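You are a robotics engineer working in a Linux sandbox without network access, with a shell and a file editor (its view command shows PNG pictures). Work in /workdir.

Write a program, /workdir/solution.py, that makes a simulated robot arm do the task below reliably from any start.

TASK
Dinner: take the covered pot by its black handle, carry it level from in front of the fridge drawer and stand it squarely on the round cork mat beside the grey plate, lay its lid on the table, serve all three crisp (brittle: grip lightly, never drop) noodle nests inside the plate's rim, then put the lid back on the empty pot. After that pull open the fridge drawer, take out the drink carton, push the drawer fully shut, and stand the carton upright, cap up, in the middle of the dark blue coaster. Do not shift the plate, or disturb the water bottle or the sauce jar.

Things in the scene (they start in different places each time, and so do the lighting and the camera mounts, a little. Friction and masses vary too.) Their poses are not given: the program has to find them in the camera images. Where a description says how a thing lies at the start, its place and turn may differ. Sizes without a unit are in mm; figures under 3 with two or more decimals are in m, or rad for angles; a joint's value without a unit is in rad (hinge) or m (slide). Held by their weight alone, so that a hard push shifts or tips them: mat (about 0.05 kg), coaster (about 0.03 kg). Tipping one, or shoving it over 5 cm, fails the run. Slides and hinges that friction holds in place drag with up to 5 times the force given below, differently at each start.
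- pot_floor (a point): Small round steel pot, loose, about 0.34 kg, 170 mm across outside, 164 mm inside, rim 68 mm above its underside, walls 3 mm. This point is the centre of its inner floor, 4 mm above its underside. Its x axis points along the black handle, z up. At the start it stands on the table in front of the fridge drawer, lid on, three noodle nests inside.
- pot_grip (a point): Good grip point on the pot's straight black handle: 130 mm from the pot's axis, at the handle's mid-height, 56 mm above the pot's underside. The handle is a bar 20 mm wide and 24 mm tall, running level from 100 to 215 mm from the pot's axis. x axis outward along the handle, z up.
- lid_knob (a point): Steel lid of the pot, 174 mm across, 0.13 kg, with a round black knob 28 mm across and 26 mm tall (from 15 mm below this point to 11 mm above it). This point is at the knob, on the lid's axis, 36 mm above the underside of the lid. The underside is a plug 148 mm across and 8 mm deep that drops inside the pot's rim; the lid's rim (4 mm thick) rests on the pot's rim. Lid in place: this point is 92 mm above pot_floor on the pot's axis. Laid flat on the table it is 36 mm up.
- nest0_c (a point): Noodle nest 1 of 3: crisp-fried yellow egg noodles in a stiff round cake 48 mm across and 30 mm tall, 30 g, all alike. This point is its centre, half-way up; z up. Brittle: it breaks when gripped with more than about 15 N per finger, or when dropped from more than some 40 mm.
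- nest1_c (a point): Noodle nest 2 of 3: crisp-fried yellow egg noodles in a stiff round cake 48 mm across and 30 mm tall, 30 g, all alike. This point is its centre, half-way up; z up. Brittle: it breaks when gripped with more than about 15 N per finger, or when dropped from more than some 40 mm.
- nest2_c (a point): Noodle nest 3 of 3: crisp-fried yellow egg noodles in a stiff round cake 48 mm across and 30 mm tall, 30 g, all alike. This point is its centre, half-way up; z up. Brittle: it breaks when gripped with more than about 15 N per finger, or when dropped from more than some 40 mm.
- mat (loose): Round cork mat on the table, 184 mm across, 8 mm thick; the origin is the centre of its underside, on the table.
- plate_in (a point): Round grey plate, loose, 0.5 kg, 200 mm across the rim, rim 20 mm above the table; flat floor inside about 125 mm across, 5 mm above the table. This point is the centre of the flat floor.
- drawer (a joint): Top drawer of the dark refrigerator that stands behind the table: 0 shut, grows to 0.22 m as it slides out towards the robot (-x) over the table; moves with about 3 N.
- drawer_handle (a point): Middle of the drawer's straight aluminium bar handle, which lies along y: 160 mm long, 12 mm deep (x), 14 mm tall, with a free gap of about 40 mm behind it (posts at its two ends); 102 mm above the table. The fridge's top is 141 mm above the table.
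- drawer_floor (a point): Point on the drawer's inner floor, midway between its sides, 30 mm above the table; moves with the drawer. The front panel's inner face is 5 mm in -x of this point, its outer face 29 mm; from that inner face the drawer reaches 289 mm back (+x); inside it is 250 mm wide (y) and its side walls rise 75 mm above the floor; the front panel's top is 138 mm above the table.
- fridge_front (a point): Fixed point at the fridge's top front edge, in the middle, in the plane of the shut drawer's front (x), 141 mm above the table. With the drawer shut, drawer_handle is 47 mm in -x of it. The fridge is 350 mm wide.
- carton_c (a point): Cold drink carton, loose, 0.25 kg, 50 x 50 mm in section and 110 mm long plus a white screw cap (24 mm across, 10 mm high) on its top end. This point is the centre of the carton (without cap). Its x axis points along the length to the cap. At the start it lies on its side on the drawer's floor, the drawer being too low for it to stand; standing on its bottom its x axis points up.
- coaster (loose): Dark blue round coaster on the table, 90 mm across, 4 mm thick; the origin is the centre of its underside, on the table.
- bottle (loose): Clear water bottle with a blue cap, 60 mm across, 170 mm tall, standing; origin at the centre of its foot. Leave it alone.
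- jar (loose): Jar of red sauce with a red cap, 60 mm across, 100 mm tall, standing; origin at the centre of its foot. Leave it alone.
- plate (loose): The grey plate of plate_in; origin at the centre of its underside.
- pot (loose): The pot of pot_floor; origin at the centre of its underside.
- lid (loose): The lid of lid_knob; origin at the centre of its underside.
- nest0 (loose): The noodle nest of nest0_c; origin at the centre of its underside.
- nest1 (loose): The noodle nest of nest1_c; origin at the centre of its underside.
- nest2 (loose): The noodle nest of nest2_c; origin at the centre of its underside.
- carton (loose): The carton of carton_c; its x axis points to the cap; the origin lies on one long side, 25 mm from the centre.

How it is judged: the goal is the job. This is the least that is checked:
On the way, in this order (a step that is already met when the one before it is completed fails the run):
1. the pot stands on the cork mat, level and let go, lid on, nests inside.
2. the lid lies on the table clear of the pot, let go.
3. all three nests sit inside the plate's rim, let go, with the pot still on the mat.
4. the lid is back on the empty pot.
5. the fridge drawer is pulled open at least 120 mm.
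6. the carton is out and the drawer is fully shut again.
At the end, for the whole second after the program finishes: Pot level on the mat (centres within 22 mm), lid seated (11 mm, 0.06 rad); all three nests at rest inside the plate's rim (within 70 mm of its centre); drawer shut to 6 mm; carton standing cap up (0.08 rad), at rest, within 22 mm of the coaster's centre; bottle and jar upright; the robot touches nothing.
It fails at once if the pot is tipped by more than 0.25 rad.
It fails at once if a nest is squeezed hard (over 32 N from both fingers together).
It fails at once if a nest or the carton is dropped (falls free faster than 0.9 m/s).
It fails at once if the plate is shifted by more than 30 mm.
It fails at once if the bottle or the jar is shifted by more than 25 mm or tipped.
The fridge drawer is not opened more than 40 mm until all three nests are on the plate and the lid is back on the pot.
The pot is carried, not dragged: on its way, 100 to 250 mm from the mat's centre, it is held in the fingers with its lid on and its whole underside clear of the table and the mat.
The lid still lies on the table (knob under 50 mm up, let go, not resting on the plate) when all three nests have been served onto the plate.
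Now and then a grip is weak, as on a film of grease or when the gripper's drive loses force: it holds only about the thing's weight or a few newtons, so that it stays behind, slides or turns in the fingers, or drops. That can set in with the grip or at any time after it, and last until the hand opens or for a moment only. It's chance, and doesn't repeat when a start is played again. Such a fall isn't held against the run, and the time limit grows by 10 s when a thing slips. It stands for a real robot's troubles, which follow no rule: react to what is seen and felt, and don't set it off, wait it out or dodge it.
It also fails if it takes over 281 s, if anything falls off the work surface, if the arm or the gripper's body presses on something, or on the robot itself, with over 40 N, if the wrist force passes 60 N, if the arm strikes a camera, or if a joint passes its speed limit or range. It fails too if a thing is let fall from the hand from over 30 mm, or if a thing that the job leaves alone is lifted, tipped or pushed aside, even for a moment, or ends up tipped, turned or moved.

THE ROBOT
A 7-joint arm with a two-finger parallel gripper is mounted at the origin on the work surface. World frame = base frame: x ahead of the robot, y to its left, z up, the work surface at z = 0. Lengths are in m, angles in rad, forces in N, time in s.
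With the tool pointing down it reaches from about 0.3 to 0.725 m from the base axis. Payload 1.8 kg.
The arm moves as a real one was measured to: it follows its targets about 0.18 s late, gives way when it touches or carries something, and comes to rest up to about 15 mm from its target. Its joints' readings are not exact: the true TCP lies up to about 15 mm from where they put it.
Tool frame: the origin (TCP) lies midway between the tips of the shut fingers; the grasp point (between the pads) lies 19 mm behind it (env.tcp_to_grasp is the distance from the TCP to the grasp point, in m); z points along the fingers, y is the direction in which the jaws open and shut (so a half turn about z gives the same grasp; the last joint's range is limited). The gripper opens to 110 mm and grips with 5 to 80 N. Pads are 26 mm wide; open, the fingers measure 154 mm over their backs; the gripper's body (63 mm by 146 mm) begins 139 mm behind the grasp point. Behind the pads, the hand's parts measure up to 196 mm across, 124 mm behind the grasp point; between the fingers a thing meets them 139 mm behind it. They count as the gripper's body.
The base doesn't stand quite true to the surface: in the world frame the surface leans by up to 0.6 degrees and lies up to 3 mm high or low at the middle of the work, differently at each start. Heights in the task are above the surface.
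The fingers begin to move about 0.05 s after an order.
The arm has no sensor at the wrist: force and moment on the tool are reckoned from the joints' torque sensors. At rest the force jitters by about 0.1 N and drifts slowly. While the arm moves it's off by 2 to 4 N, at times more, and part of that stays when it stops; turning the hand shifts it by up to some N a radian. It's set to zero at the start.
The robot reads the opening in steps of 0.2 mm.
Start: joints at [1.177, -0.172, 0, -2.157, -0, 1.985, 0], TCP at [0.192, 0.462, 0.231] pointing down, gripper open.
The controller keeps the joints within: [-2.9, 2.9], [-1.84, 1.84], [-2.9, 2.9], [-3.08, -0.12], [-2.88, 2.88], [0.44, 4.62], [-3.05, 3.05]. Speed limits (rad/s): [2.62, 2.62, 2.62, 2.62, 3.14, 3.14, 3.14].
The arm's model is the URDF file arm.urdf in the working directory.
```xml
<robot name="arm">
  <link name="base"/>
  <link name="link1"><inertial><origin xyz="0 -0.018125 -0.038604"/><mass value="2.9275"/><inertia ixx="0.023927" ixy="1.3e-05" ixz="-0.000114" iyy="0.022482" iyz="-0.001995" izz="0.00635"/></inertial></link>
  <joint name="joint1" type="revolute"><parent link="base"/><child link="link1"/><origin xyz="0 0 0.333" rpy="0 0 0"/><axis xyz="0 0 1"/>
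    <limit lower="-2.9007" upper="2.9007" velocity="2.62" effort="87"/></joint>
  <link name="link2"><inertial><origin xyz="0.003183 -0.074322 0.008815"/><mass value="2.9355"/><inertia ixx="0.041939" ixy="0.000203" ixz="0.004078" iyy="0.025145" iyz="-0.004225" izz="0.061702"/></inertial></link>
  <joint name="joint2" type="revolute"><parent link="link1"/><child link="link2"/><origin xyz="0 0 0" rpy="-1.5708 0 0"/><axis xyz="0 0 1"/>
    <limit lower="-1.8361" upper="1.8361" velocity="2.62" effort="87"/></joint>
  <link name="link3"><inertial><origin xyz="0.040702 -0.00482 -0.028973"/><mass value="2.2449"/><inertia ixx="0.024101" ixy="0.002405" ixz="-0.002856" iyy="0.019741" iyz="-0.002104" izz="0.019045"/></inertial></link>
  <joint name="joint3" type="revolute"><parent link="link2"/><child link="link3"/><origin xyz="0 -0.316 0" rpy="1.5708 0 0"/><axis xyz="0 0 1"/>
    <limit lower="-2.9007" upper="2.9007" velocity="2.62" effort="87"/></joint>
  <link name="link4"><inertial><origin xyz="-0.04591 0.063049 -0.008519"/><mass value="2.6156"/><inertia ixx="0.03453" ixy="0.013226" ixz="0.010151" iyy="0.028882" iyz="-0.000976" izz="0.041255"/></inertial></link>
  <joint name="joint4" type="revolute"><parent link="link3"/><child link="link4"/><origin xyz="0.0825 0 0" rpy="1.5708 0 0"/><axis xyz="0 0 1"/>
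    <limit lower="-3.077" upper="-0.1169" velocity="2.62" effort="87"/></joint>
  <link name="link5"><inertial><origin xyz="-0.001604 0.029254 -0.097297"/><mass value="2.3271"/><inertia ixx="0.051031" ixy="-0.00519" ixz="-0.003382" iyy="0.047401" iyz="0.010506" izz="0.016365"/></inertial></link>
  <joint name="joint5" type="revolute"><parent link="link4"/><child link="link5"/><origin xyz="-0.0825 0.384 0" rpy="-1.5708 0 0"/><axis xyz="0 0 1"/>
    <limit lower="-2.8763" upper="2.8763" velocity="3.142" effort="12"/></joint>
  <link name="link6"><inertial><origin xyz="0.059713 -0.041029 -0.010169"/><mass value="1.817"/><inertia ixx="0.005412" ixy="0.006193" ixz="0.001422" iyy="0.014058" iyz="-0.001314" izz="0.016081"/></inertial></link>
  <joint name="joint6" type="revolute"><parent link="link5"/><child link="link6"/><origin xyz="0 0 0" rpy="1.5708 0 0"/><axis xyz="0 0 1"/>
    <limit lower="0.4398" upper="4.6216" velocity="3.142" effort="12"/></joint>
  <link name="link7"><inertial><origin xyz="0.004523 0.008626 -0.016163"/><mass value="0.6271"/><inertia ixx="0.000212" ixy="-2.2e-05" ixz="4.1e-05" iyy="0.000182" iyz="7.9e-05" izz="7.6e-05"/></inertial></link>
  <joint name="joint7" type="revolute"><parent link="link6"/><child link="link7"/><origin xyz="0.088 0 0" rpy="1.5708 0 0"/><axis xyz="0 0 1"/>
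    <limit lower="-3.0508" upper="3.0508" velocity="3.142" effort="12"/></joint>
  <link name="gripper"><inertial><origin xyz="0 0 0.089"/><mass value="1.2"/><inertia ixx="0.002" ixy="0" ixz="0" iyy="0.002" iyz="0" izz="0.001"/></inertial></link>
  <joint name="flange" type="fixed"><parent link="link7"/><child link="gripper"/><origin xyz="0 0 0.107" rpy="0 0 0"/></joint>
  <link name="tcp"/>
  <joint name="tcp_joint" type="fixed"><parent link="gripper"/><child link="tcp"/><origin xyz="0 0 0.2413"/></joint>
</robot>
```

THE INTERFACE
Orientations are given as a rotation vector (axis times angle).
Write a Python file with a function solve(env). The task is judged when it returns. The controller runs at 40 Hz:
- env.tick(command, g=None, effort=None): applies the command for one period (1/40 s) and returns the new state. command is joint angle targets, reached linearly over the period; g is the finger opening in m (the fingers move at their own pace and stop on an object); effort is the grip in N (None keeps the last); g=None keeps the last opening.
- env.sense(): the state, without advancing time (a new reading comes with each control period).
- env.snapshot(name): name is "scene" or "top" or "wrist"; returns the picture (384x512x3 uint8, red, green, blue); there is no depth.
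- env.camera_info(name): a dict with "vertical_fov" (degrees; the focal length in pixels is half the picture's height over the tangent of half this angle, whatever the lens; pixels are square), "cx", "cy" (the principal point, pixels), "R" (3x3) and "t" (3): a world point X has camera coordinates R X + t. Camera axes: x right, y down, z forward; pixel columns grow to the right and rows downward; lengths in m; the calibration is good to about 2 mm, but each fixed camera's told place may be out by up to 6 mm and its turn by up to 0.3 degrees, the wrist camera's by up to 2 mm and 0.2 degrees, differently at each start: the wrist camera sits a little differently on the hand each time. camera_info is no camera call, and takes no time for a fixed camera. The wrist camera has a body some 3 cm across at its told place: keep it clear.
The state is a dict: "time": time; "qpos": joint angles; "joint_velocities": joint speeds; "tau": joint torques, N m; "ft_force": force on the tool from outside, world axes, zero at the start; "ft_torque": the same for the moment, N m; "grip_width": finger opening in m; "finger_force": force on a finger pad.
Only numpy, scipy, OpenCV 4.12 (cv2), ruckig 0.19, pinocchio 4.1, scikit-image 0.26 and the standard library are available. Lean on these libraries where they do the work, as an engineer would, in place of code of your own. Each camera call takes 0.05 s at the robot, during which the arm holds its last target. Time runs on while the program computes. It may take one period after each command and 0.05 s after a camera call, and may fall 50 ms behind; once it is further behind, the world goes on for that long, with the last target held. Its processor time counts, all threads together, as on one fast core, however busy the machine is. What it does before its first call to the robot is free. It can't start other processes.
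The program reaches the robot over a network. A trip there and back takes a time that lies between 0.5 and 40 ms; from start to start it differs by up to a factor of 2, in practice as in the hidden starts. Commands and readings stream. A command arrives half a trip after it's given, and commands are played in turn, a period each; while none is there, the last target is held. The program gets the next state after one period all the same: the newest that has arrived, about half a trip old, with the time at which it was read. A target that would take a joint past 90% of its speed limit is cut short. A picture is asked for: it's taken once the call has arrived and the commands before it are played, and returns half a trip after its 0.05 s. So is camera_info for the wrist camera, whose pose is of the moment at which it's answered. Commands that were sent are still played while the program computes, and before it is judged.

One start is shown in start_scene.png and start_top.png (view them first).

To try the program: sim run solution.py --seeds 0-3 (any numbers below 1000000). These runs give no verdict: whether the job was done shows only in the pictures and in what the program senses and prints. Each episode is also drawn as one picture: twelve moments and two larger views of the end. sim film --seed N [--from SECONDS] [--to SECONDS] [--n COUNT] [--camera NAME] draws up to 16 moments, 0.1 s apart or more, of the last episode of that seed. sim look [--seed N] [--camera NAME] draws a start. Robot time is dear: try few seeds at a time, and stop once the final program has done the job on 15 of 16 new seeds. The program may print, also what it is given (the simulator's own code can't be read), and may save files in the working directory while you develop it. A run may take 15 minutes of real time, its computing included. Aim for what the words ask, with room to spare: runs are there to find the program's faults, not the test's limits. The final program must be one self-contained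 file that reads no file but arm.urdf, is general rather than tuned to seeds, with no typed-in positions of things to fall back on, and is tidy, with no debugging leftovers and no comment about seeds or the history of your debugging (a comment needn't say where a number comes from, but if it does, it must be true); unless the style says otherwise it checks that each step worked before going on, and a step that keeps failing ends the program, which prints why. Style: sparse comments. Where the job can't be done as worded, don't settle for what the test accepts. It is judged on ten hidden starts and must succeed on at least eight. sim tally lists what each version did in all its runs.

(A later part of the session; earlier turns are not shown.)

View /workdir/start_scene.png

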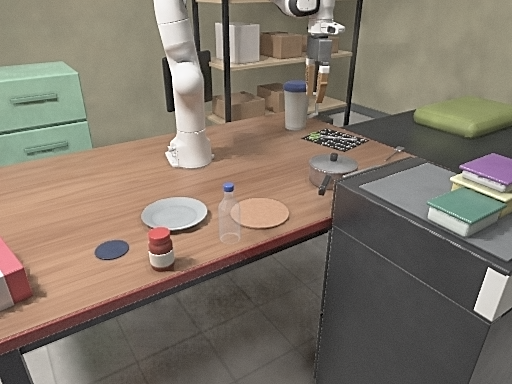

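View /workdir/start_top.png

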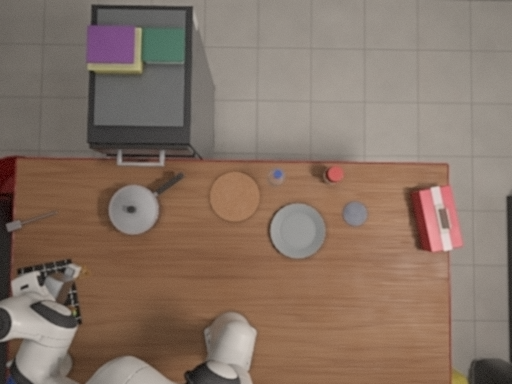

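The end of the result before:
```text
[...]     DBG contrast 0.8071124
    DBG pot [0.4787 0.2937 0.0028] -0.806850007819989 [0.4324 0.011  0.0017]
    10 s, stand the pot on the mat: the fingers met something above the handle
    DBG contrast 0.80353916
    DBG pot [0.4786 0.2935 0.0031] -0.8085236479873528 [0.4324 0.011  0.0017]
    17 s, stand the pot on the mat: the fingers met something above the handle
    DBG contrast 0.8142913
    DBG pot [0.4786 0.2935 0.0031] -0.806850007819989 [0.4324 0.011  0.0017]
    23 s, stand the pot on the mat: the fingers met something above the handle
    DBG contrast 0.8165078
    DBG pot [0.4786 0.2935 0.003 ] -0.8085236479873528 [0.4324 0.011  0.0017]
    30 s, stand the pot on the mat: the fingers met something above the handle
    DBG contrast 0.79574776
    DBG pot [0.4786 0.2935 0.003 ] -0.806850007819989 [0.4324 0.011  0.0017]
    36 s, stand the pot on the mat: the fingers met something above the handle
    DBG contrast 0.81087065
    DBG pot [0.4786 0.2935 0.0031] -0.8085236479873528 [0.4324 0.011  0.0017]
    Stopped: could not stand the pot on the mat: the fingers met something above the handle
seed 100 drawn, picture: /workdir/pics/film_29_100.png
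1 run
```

```bash
cd /workdir && ls dev; ls pics | head -20; ls pics | wc -l; cat dev/lib.py; grep -l survey dev/*.py; python3 dev/show.py cbf087 t 4 11
```

View /workdir/m1.png

```text
a_core.py
b_vision.py
build.sh
c_job.py
circ.py
ed.py
exp.py
fitplant.py
ident.py
inj.sh
lib.py
p2.py
plot.py
probe.py
probe2.py
run.py
show.py
showsel.py
sum.sh
t10.py
t11.py
t12.py
t13.py
t14.py
t2.py
t3.py
t4.py
t5.py
t6.py
t7.py
t8.py
t9.py
t_survey.py
tune.py
x_exp.py
x_inj.py
z_log.py
film_11_2.png
film_11_3.png
film_11_4.png
film_13_5.png
film_13_6.png
film_17_10.png
film_17_11.png
film_17_8.png
film_17_9.png
film_18_11.png
film_19_12.png
film_1_1.png
film_20_12.png
film_24_21.png
film_24_27.png
film_24_30.png
film_24_42.png
film_28_100.png
film_28_101.png
film_28_102.png
82
import pickle,time,sys
exec(open('dev/a_core.py').read()+open('dev/b_vision.py').read()+open('dev/c_job.py').read())
np.set_printoptions(precision=4, suppress=True, linewidth=200)
def load(n):
    L=pickle.load(open(f'log/{n}.pkl','rb')); V=[]
    for d in L['views']:
        v=View(d['im'],d['lens'],d['R'],d['o']); v.d=d
        if d['hand']: v.hide_hand(*d['hand'])
        V.append(v)
    return L,V
def draw(v,pts=(),box=None):
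    im=v.image[...,::-1].copy(); im[v.clear<.5]//=2
    for p in pts: cv2.circle(im,tuple(int(round(a)) for a in v.project(p)),1,(0,0,255),-1)
    if box is not None:
        c,R=box; P=v.project(c+CARTON_CORNERS@R.T).round().astype(int)
        for i in range(8):
            for k in (1,2,4): cv2.line(im,tuple(P[i].tolist()),tuple(P[i^k].tolist()),(0,0,255))
        cv2.circle(im,tuple(int(a) for a in v.project(c+R[:,0]*.065)),4,(255,0,0),-1)
    return im
def G(a,l,h): return np.repeat(np.clip((a-l)/(h-l)*255,0,255).astype(np.uint8)[...,None],3,2)
def mont(ims,n=3,out='m0.png'):
    while len(ims)%n: ims.append(ims[0]*0)
    cv2.imwrite(out,np.vstack([np.hstack(ims[i:i+n]) for i in range(0,len(ims),n)]))
dev/b_vision.py
dev/c_job.py
dev/exp.py
dev/run.py
dev/t_survey.py
```

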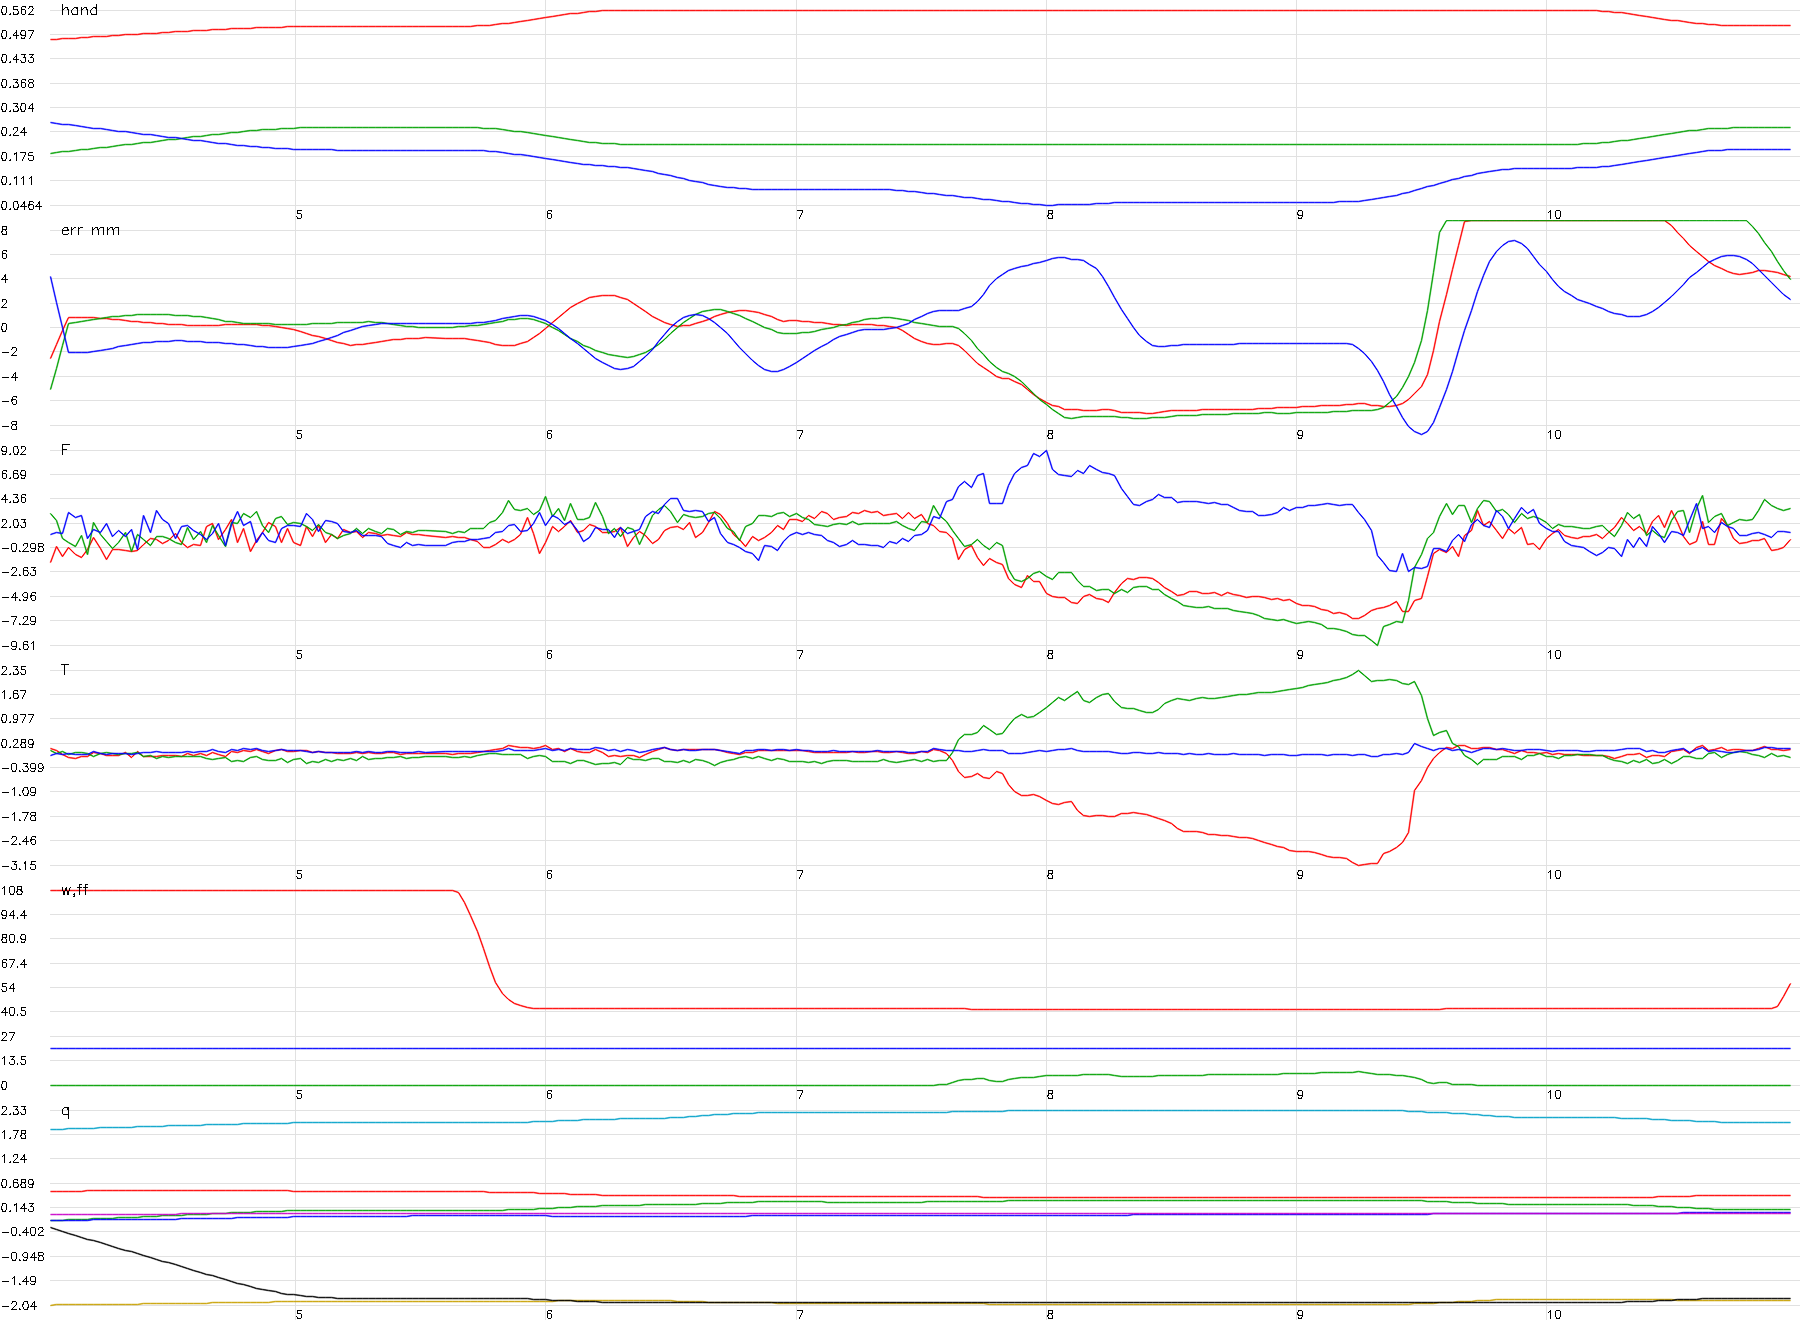

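```bash
cd /workdir && cat dev/t_survey.py; ls pics | tail -30; time sim look --seed 200 --camera top
```

```text
import pickle,time,sys
exec(open('dev/a_core.py').read()+open('dev/b_vision.py').read())
L,S=pickle.load(open('log/probe.pkl','rb')); ci=S[0][2]
ob=Plan.best; vals=[]
def best(s,*a):
    r=ob(s,*a); vals.append(r[1]); return r
Plan.best=best
H=dict(pot=.072,plate=.02,mat=.008,coaster=.004,bottle=.17,jar=.1,bar=.102); ims=[];V=[];P=[]
for s in range(49):
    im=cv2.imread(f'tops/{s}.png'); v=View(im[...,::-1].copy(),ci,ci['R'],-ci['R'].T@ci['t']); t=time.process_time(); vals.clear()
    try: f=survey(v)
    except Failed as e: print(s,e,vals); continue
    h=handle_heading(v,f['pot']); t=time.process_time()-t; V.append(list(vals)); P.append([f[k][:2] for k in H])
    for k,(n,p) in enumerate(f.items()): cv2.putText(im,n[:2],tuple(int(a) for a in v.project(p+H[n]*UP)),0,.35,(0,255,0)); cv2.circle(im,tuple(int(a) for a in v.project(p+H[n]*UP)),1,(0,255,255),-1)
    cv2.circle(im,tuple(int(a) for a in v.project(f['pot']+.056*UP+.21*unit(h))),2,(255,255,0),-1)
    ims.append(im[140:290,80:410])
print(t,np.min(V,0),np.max(V,0)); print(np.min(P,0).T,np.max(P,0).T,sep='\n')
while len(ims)%5: ims.append(ims[0]*0)
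cv2.imwrite('m0.png',np.vstack([np.hstack(ims[i:i+5]) for i in range(0,len(ims),5)]))
look_30.png
look_31.png
look_32.png
look_33.png
look_34.png
look_35.png
look_36.png
look_37.png
look_38.png
look_39.png
look_4.png
look_40.png
look_41.png
look_42.png
look_43.png
look_44.png
look_45.png
look_46.png
look_47.png
look_48.png
look_49.png
look_5.png
look_50.png
look_51.png
look_52.png
look_6.png
look_7.png
look_8.png
look_9.png
part_0_6.png
picture: /workdir/pics/look_53.png

real	0m2.444s
user	0m0.028s
sys	0m0.004s
```

```bash
cd /workdir && python3 -c "
import cv2;print(cv2.imread('pics/look_53.png').shape,cv2.imread('tops/3.png').shape)"
for s in $(seq 200 299); do p=$(sim look --seed $s --camera top | sed 's/picture: //'); mv $p tops/$s.png; done
cat > dev/t15.py <<'E'
import glob,os
exec(open('dev/lib.py').read().replace('print("DBG','(lambda *a:0)("DBG'))
L,S=pickle.load(open('log/probe.pkl','rb')); ci=S[0][2]
print_=print; print=lambda *a:None
out={}
for s in list(range(49))+list(range(200,300)):
    im=cv2.imread(f'tops/{s}.png'); 
    if im.shape[0]!=384: im=cv2.resize(im,(512,384),interpolation=cv2.INTER_AREA)
    v=View(im[...,::-1].copy(),ci,ci['R'],-ci['R'].T@ci['t'])
    try: f=survey(v)
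    except Failed as e: print_(s,e); continue
    f['h'],f['c']=handle_heading(v,f['pot']); out[s]=f
pickle.dump(out,open('log/layouts.pkl','wb'))
E
python3 dev/t15.py
cat > dev/t16.py <<'E'
exec(open('dev/lib.py').read())
O=pickle.load(open('log/layouts.pkl','rb')); rows=[]
for s,f in O.items():
    d=Dinner.__new__(Dinner); d.bar=f['bar']
    hand=pose(f['pot']+.12*unit(f['h'])+.035*UP,f['h']+np.pi)
    pts=np.vstack([placed(hand_points(.042),hand)[0]+z*UP for z in (0,.01,.02)])
    rows.append((clearance(pts,d.fridge_shape(0)),s,f['h'],f['c'],*(f['bar']-f['pot'])[:2],*f['pot'][:2]))
rows=np.array(sorted(rows)); print(rows[:25]); print(np.sort(rows[:,2]))
for k in ('pot','plate','mat','coaster','bottle','jar','bar'):
    a=np.array([f[k][:2] for f in O.values()]); print(k,a.min(0),a.max(0))
E
python3 dev/t16.py
```

```text
(384, 512, 3) (384, 512, 3)
[[ -0.0205 272.       0.9333   0.1718   0.1      0.024    0.48     0.3   ]
 [ -0.0166 264.       1.091    0.2306   0.092    0.072    0.496    0.232 ]
 [ -0.0018 210.      -1.1436   0.2309   0.104   -0.084    0.488    0.416 ]
 [  0.003    1.      -1.0384   0.2914   0.1      0.016    0.484    0.316 ]
 [  0.003  222.      -0.8281   0.1799   0.136    0.       0.456    0.308 ]
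 [  0.0031 211.      -0.7755   0.2997   0.14    -0.008    0.488    0.308 ]
 [  0.0043 281.      -0.723    0.2265   0.144    0.       0.448    0.324 ]
 [  0.014   30.      -0.9596   0.296    0.14    -0.06     0.432    0.38  ]
 [  0.0143 256.      -0.7493   0.3001   0.104    0.132    0.516    0.204 ]
 [  0.0149 229.      -0.8544   0.289    0.14     0.032    0.444    0.276 ]
 [  0.0162 218.      -0.7493   0.2924   0.156   -0.052    0.464    0.38  ]
 [  0.0176  42.      -0.7755   0.2082   0.156    0.016    0.472    0.308 ]
 [  0.018  224.      -0.907    0.1533   0.132    0.044    0.472    0.276 ]
 [  0.0199 242.      -0.9333   0.2634   0.148   -0.028    0.464    0.34  ]
 [  0.0231 238.       0.8018   0.2595   0.16     0.02     0.456    0.304 ]
 [  0.0246 261.      -0.6704   0.2717   0.168    0.052    0.428    0.264 ]
 [  0.025   20.      -0.8544   0.2871   0.112    0.06     0.492    0.268 ]
 [  0.025   32.      -1.3276   0.2141   0.116   -0.072    0.484    0.4   ]
 [  0.025  282.       0.907    0.2763   0.156    0.       0.448    0.304 ]
 [  0.0262  48.      -0.9333   0.3084   0.156   -0.036    0.476    0.368 ]
 [  0.0262 239.      -0.9859   0.3134   0.152   -0.076    0.456    0.368 ]
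 [  0.0295 295.       0.723    0.287    0.172    0.016    0.428    0.276 ]
 [  0.0302 259.      -0.3286   0.2211   0.18     0.032    0.396    0.3   ]
 [  0.0327 247.      -1.3013   0.3094   0.08     0.096    0.516    0.244 ]
 [  0.0336 237.      -0.8018   0.3386   0.172    0.028    0.448    0.244 ]]
[-2.9576 -2.9576 -2.721  -2.6684 -2.6421 -2.6158 -2.5106 -2.4581 -2.4055 -2.3003 -2.3003 -2.2478 -2.1689 -2.1689 -2.09   -2.0637 -2.0111 -1.9323 -1.906  -1.906  -1.906  -1.8797 -1.8797 -1.8797
 -1.8271 -1.8008 -1.8008 -1.7745 -1.7483 -1.7483 -1.7483 -1.7483 -1.7483 -1.722  -1.6957 -1.6957 -1.6957 -1.6431 -1.6431 -1.6431 -1.6431 -1.6168 -1.6168 -1.6168 -1.6168 -1.5905 -1.5905 -1.5642
 -1.5379 -1.5379 -1.5379 -1.5379 -1.4854 -1.4854 -1.4328 -1.4065 -1.4065 -1.4065 -1.3802 -1.3802 -1.3539 -1.3276 -1.3276 -1.3276 -1.3276 -1.3013 -1.3013 -1.3013 -1.275  -1.275  -1.275  -1.275
 -1.2488 -1.1962 -1.1699 -1.1436 -1.1436 -1.1436 -1.1436 -1.1173 -1.091  -1.091  -1.0384 -1.0384 -1.0384 -1.0121 -0.9859 -0.9859 -0.9596 -0.9596 -0.9596 -0.9333 -0.9333 -0.907  -0.907  -0.8544
 -0.8544 -0.8281 -0.8018 -0.8018 -0.7755 -0.7755 -0.7493 -0.7493 -0.7493 -0.723  -0.6704 -0.6441 -0.5389 -0.5389 -0.4601 -0.4338 -0.3286 -0.3023 -0.2498 -0.2498  0.1972  0.4338  0.6441  0.6704
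  0.723   0.8018  0.8544  0.907   0.9333  1.0384  1.091   1.1699  1.1699  1.2225  1.2225  1.275   1.3802  1.4065  1.7483  1.906   2.0374  2.0637  2.09    2.1163  2.1426  2.5106  2.5632  2.5895
  2.6421  2.721   2.9839  3.089   3.1153]
pot [0.316 0.116] [0.516 0.428]
plate [ 0.276 -0.368] [ 0.496 -0.14 ]
mat [ 0.4   -0.112] [0.532 0.072]
coaster [ 0.368 -0.564] [ 0.552 -0.312]
bottle [ 0.508 -0.28 ] [0.612 0.008]
jar [ 0.32  -0.676] [ 0.604 -0.168]
bar [ 0.336 -0.316] [0.64  0.344]
```

```bash
cd /workdir && cat > dev/t17.py <<'E'
exec(open('dev/lib.py').read())
O=pickle.load(open('log/layouts.pkl','rb'))
L,S=pickle.load(open('log/probe.pkl','rb')); ci=S[0][2]
H=dict(pot=.072,plate=.02,mat=.008,coaster=.004,bottle=.17,jar=.1,bar=.102)
def pic(s):
    im=cv2.imread(f'tops/{s}.png'); v=View(im[...,::-1].copy(),ci,ci['R'],-ci['R'].T@ci['t']); f=O[s]
    for n in H:
        q=tuple(int(a) for a in v.project(f[n]+H[n]*UP)); cv2.putText(im,n[:2],q,0,.35,(0,255,0)); cv2.circle(im,q,1,(0,255,255),-1)
    cv2.circle(im,tuple(int(a) for a in v.project(f['pot']+.056*UP+.21*unit(f['h']))),2,(255,255,0),-1)
    cv2.putText(im,str(s),(85,152),0,.45,(255,255,255))
    return im
for k in H:
    a=np.array([f[k][:2] for f in O.values()]); m=np.median(a,0); sd=np.median(abs(a-m),0)*1.5
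    z=(abs(a-m)/sd).max(1); print(k,[(list(O)[i],a[i].round(2).tolist()) for i in np.argsort(-z)[:3]])
ss=[s for s in O if s>=200]
for j in range(2): mont([pic(s)[140:300,80:450] for s in ss[j*50:j*50+50]],5,f'm{j}.png')
E
python3 dev/t17.py
```

View /workdir/m0.png

View /workdir/m1.png

```text
pot [(44, [0.32, 0.32]), (219, [0.32, 0.33]), (258, [0.46, 0.12])]
plate [(210, [0.39, -0.14]), (268, [0.5, -0.22]), (265, [0.42, -0.16])]
mat [(27, [0.53, 0.0]), (255, [0.44, -0.11]), (258, [0.42, -0.11])]
coaster [(28, [0.37, -0.45]), (252, [0.37, -0.38]), (253, [0.38, -0.49])]
bottle [(299, [0.55, -0.28]), (7, [0.57, 0.01]), (253, [0.51, -0.26])]
jar [(269, [0.32, -0.68]), (5, [0.48, -0.21]), (254, [0.58, -0.48])]
bar [(293, [0.34, -0.32]), (208, [0.64, 0.34]), (237, [0.62, 0.27])]
```

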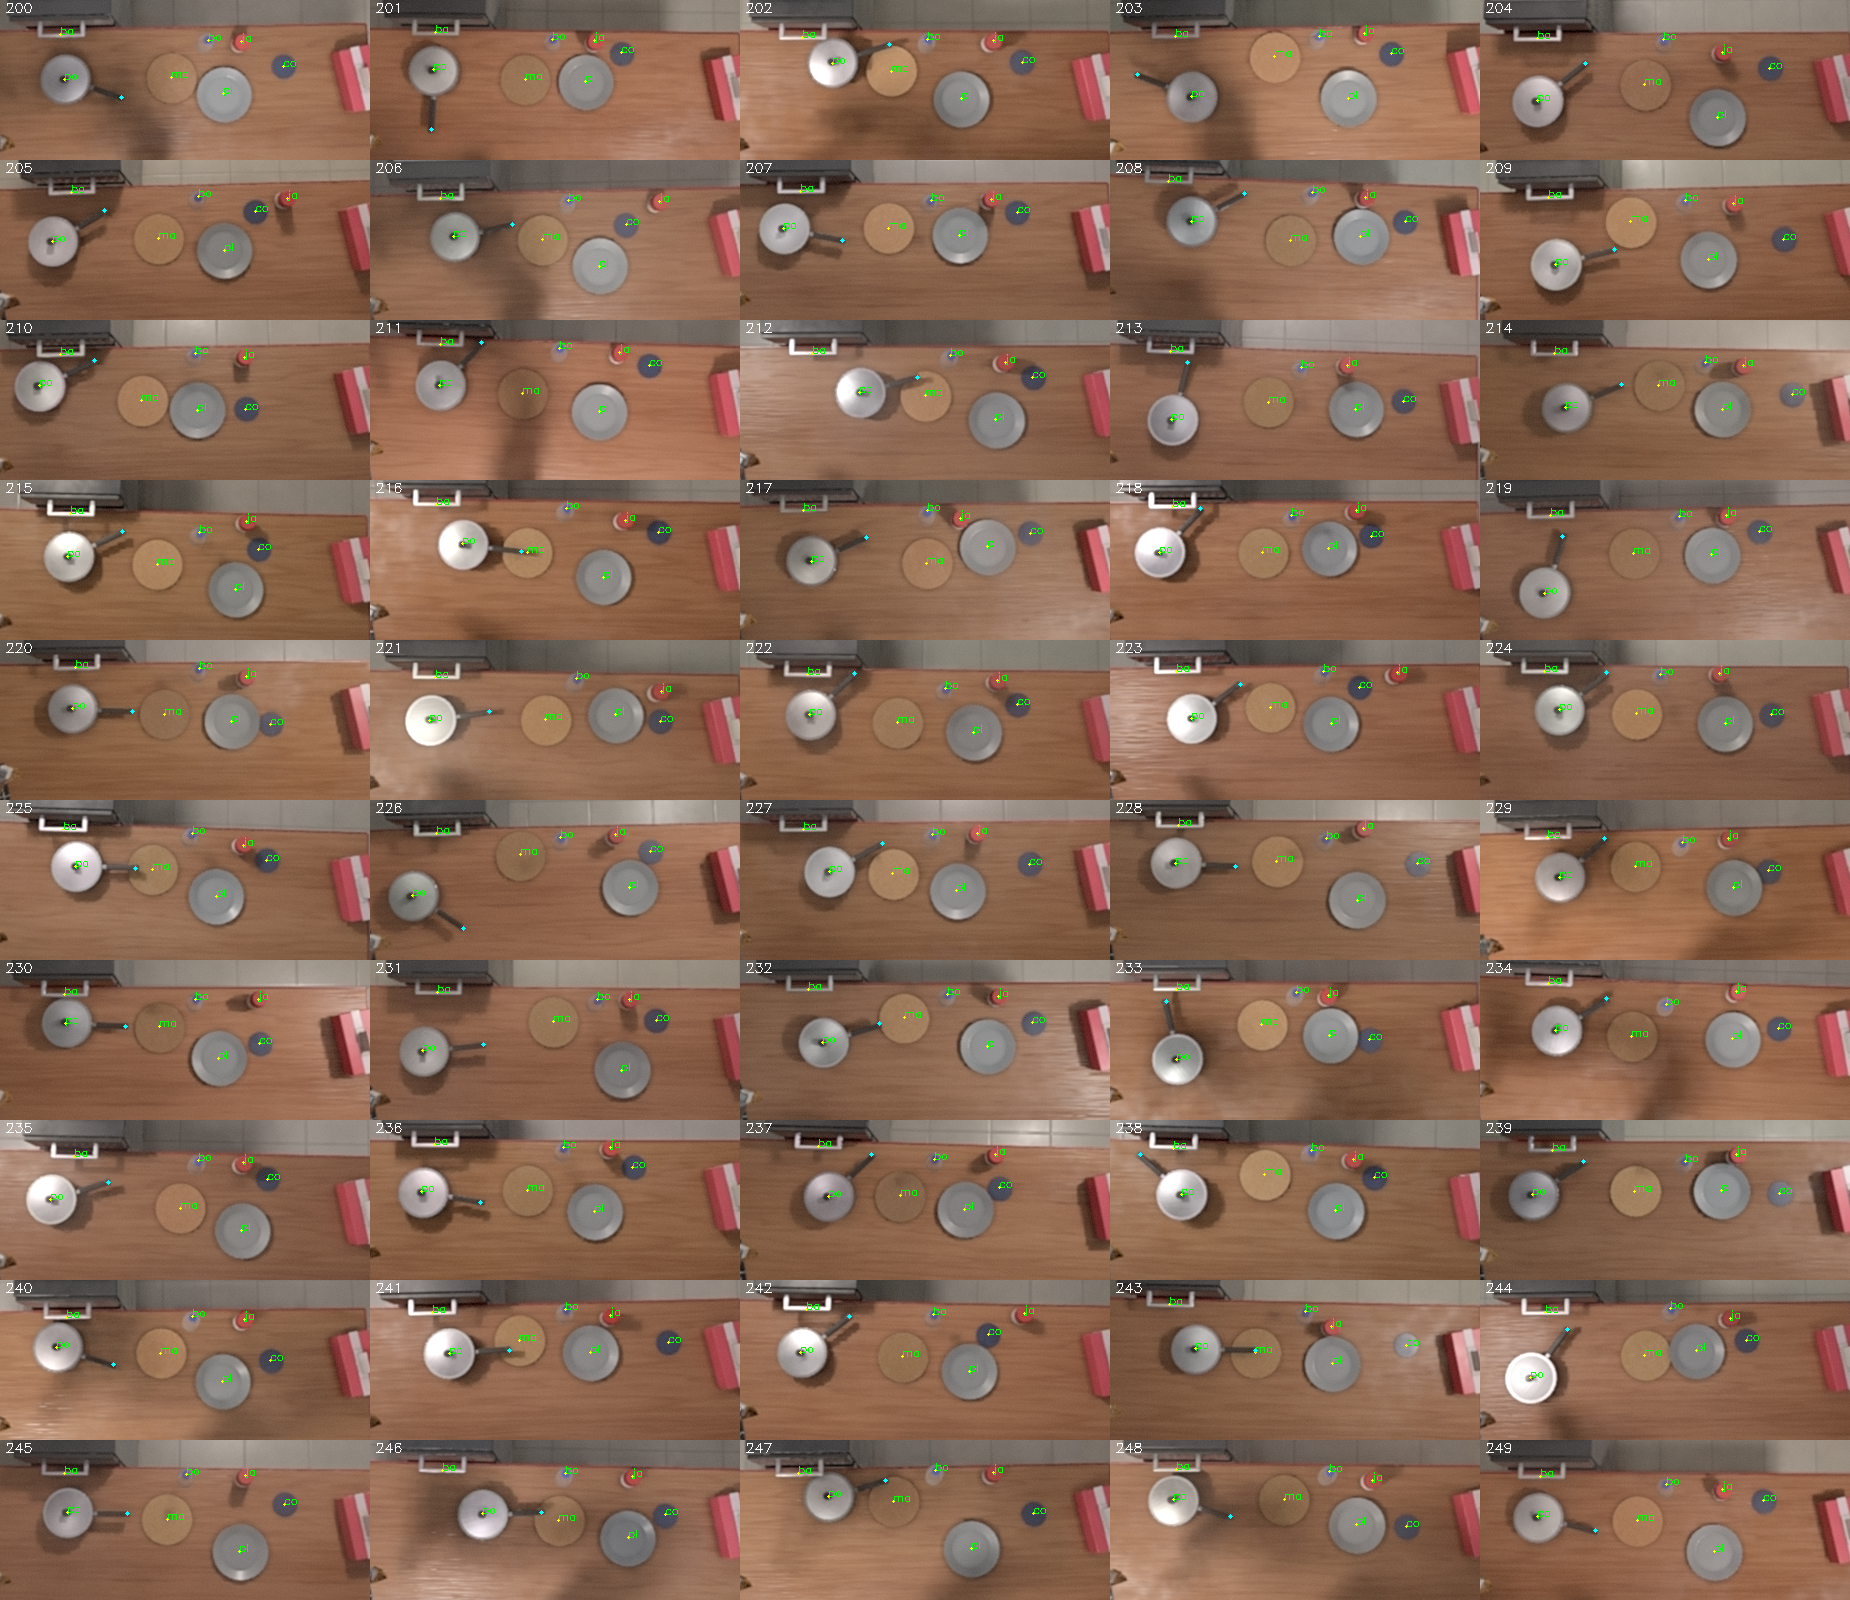

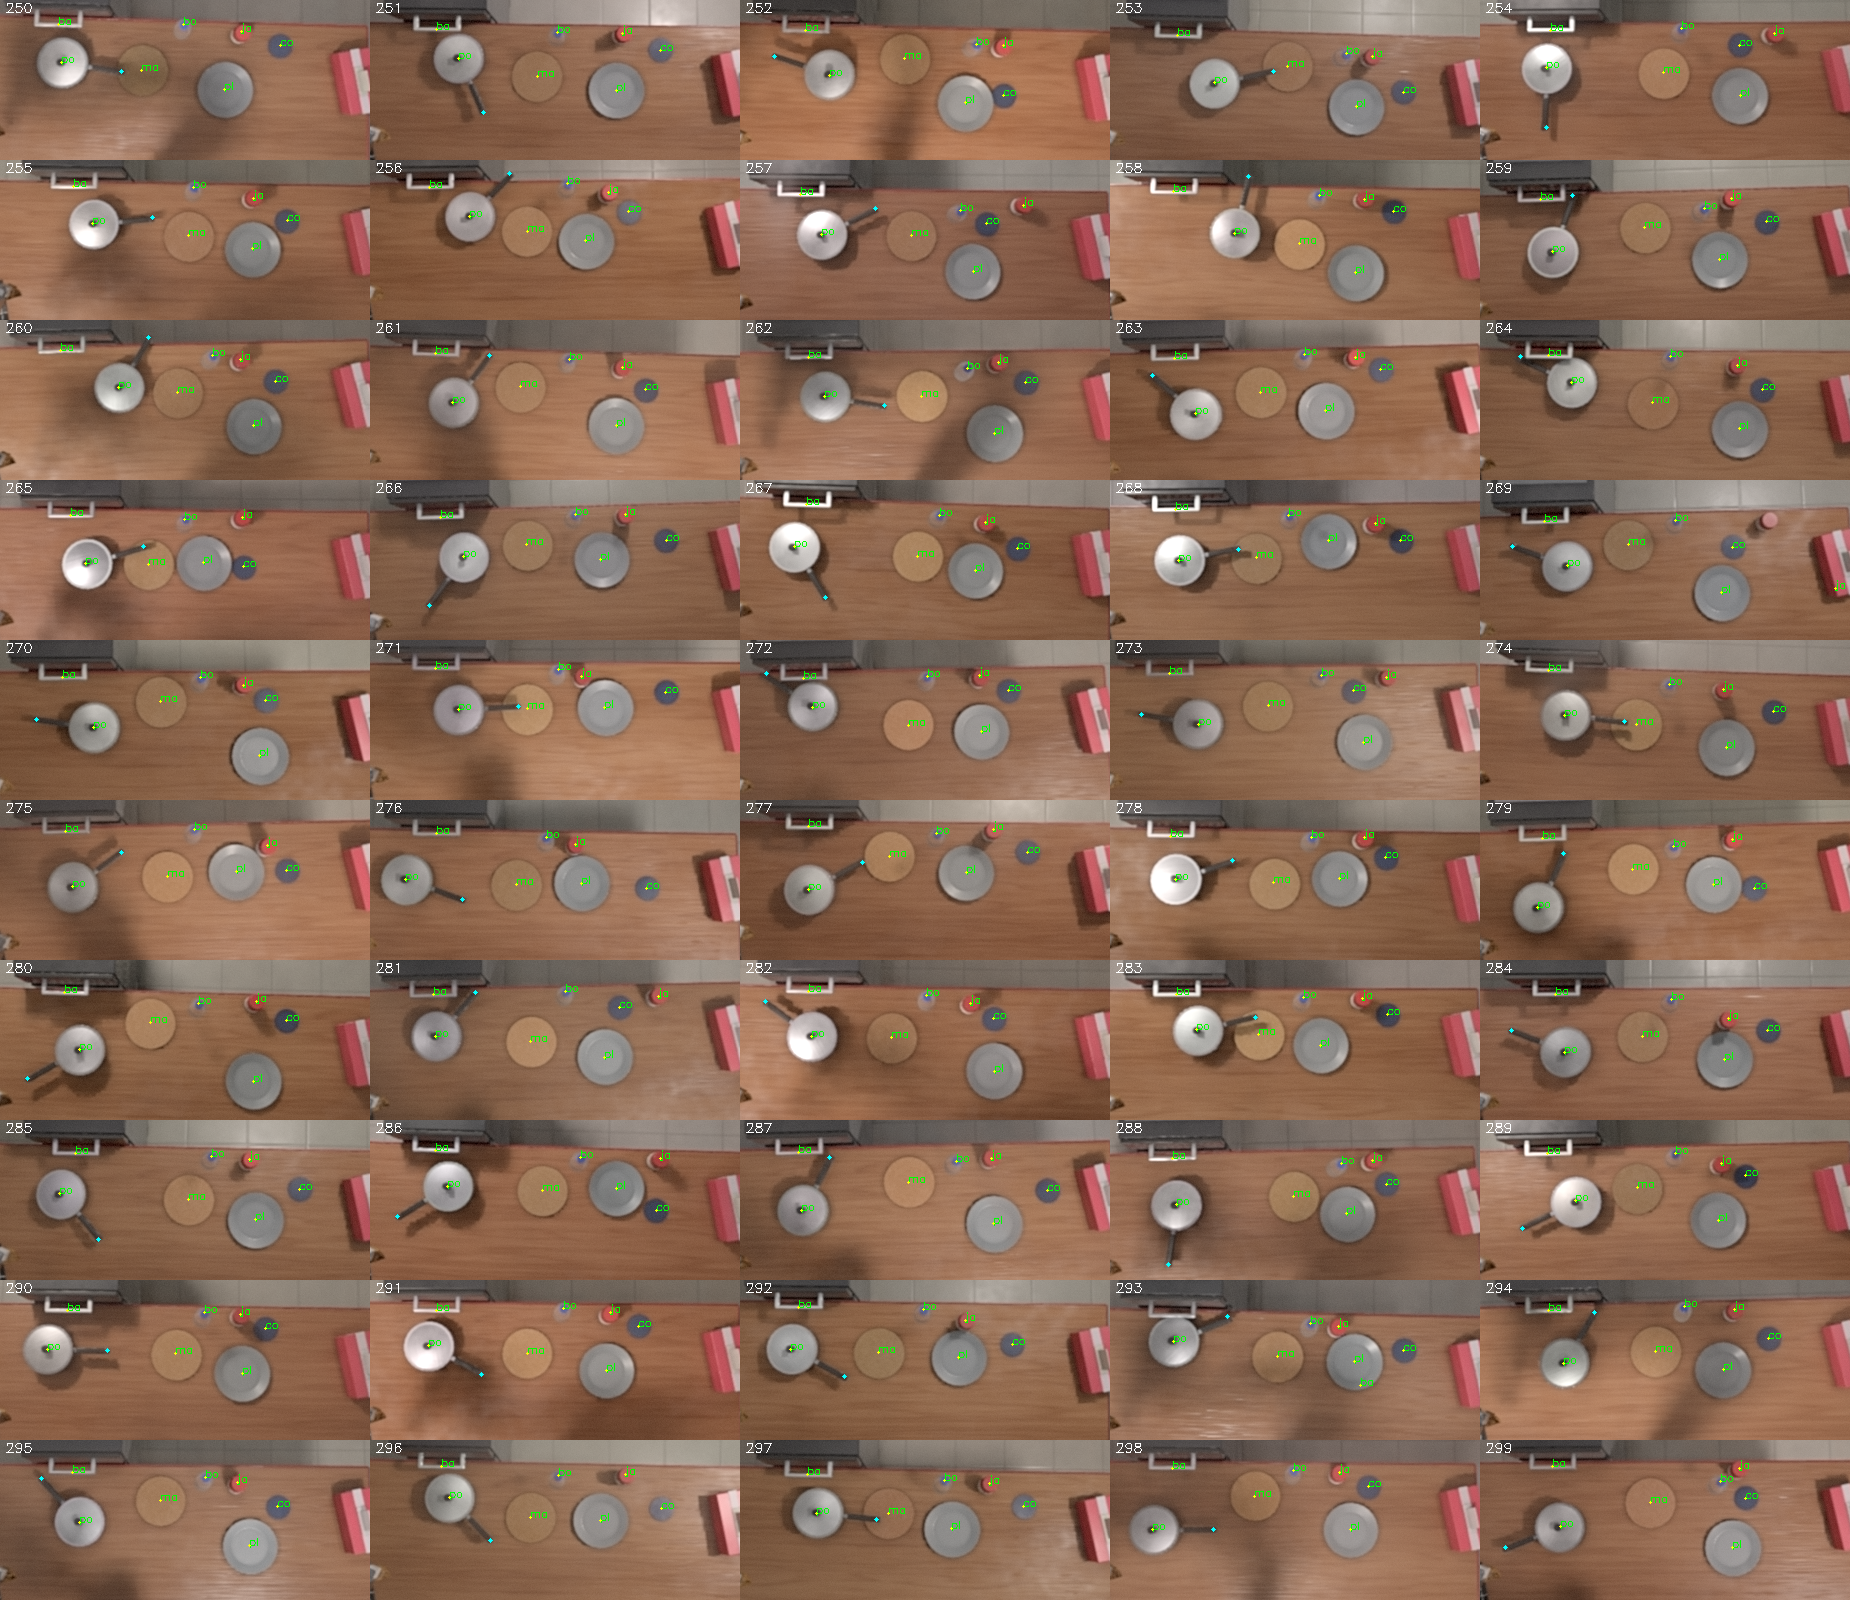

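```bash
cd /workdir && cat > dev/t18.py <<'E'
exec(open('dev/lib.py').read())
O=pickle.load(open('log/layouts.pkl','rb'))
L,S=pickle.load(open('log/probe.pkl','rb')); ci=S[0][2]
J=[];B=[]
for s,f in O.items():
    im=cv2.imread(f'tops/{s}.png'); v=View(im[...,::-1].copy(),ci,ci['R'],-ci['R'].T@ci['t'])
    p=Plan(v,np.array([.4,0,JAR_H]),.72,.004)
    ok=p.clear&(p.points[...,0]>.2)&(np.abs(span(p.points)-.56)<.26)
    for k in ('pot','plate','mat','coaster','bottle'): ok&=span(p.points,f[k])>.055
    ring=p.ring(BOTTLE_R); spot=-p.spot(p.green,BOTTLE_R)
    g=np.clip(-p.green,0,.2); sp2=p.spot(g,BOTTLE_R)
    row=[s]
    for sc in (ring*.1+spot, ring*.3+spot, np.maximum(ring,0)*spot, np.maximum(ring,0)*sp2):
        a,va=p.best(sc,ok); b,vb=p.best(sc,ok&(span(p.points,a)>.08)); row+=[va,vb/va,span(a,f['jar'])]
    J.append(row)
    p=Plan(v,np.array([.4,0,BAR_Z]),.72,.004); sc=bar_score(p)
    ok=p.clear&(p.points[...,0]>f['pot'][0]+.06)&(span(p.points,f['pot'])<.4)&(np.abs(span(p.points)-.56)<.26)
    for k,r in (('plate',.13),('mat',.055),('coaster',.055),('bottle',.055)): ok&=span(p.points,f[k])>r
    a,va=p.best(sc,ok); b,vb=p.best(sc,ok&(span(p.points,a)>.08)); B.append([s,va,vb/va,span(a,f['bar']),*a[:2]])
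J=np.array(J);B=np.array(B)
for k in range(4):
    c=J[:,[0,1+3*k,2+3*k,3+3*k]]; print(k,'min',c[:,1].min(),'moved',c[c[:,3]>.02][:,0]); print(c[np.argsort(-c[:,2])[:4]])
print(B[np.argsort(-B[:,2])[:8]],B[:,1].min(),B[B[:,3]>.01])
E
python3 dev/t18.py; cat dev/ed.py; sed -n 1,12p dev/c_job.py; grep -n "HANDLE_FROM\|CAP_R" dev/*_core.py
```

```text
0 min 0.16585369408130646 moved []
[[269.       0.1659   0.9679   0.    ]
 [ 12.       0.2509   0.8062   0.    ]
 [ 23.       0.2565   0.7528   0.    ]
 [297.       0.2575   0.7527   0.    ]]
1 min 0.27988433837890625 moved [269.]
[[269.       0.2799   0.8632   0.3226]
 [298.       0.4446   0.6556   0.    ]
 [234.       0.4233   0.6417   0.    ]
 [ 12.       0.4272   0.6363   0.    ]]
2 min 0.051029033958911896 moved [269.]
[[269.       0.051    0.9499   0.3254]
 [298.       0.1556   0.455    0.    ]
 [234.       0.1419   0.4331   0.    ]
 [253.       0.1362   0.4283   0.    ]]
3 min 0.05099749565124512 moved [269.]
[[269.       0.051    0.7689   0.3254]
 [  3.       0.1362   0.3093   0.004 ]
 [298.       0.1243   0.3062   0.    ]
 [ 23.       0.1388   0.3001   0.    ]]
[[230.       0.1135   0.6316   0.       0.592    0.32  ]
 [ 25.       0.1067   0.5774   0.       0.596    0.296 ]
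 [293.       0.0833   0.5583   0.693    0.592    0.328 ]
 [212.       0.1309   0.5019   0.       0.596    0.292 ]
 [259.       0.1518   0.4973   0.       0.576    0.332 ]
 [264.       0.1293   0.4782   0.       0.588    0.304 ]
 [272.       0.1084   0.4759   0.       0.58     0.324 ]
 [ 12.       0.1768   0.4707   0.       0.596    0.34  ]] 0.08333072066307068 [[293.       0.0833   0.5583   0.693    0.592    0.328 ]]
class Ed:
    def __init__(s,f): s.f='dev/'+f+'.py'; s.s=open(s.f).read()
    def rep(s,a,b):
        assert s.s.count(a)>=1,a
        s.s=s.s.replace(a,b)
    def cut(s,a,b,new):
        i=s.s.index(a); j=s.s.index(b,i); s.s=s.s[:i]+new+s.s[j:]
    def save(s): open(s.f,'w').write(s.s)
# ---------------------------------------------------------------- the job

POT_GRIP = 0.120
POT_CARRY = 0.033
KNOB_TIP = 0.023
NEST_TIP, NEST_OPENING, NEST_EFFORT = 0.008, 0.062, 8.0
BAR_TIP = 0.014
CARTON_LEAN = np.pi / 4
NO_LOAD = np.zeros((0, 3))


def about_pot(a, b, u):
24:HANDLE_FROM, HANDLE_TO, HANDLE_Z, HANDLE_W = 0.100, 0.215, 0.056, 0.020
35:CARTON_W, CARTON_L, CAP_R, CAP_H = 0.050, 0.110, 0.012, 0.010
```

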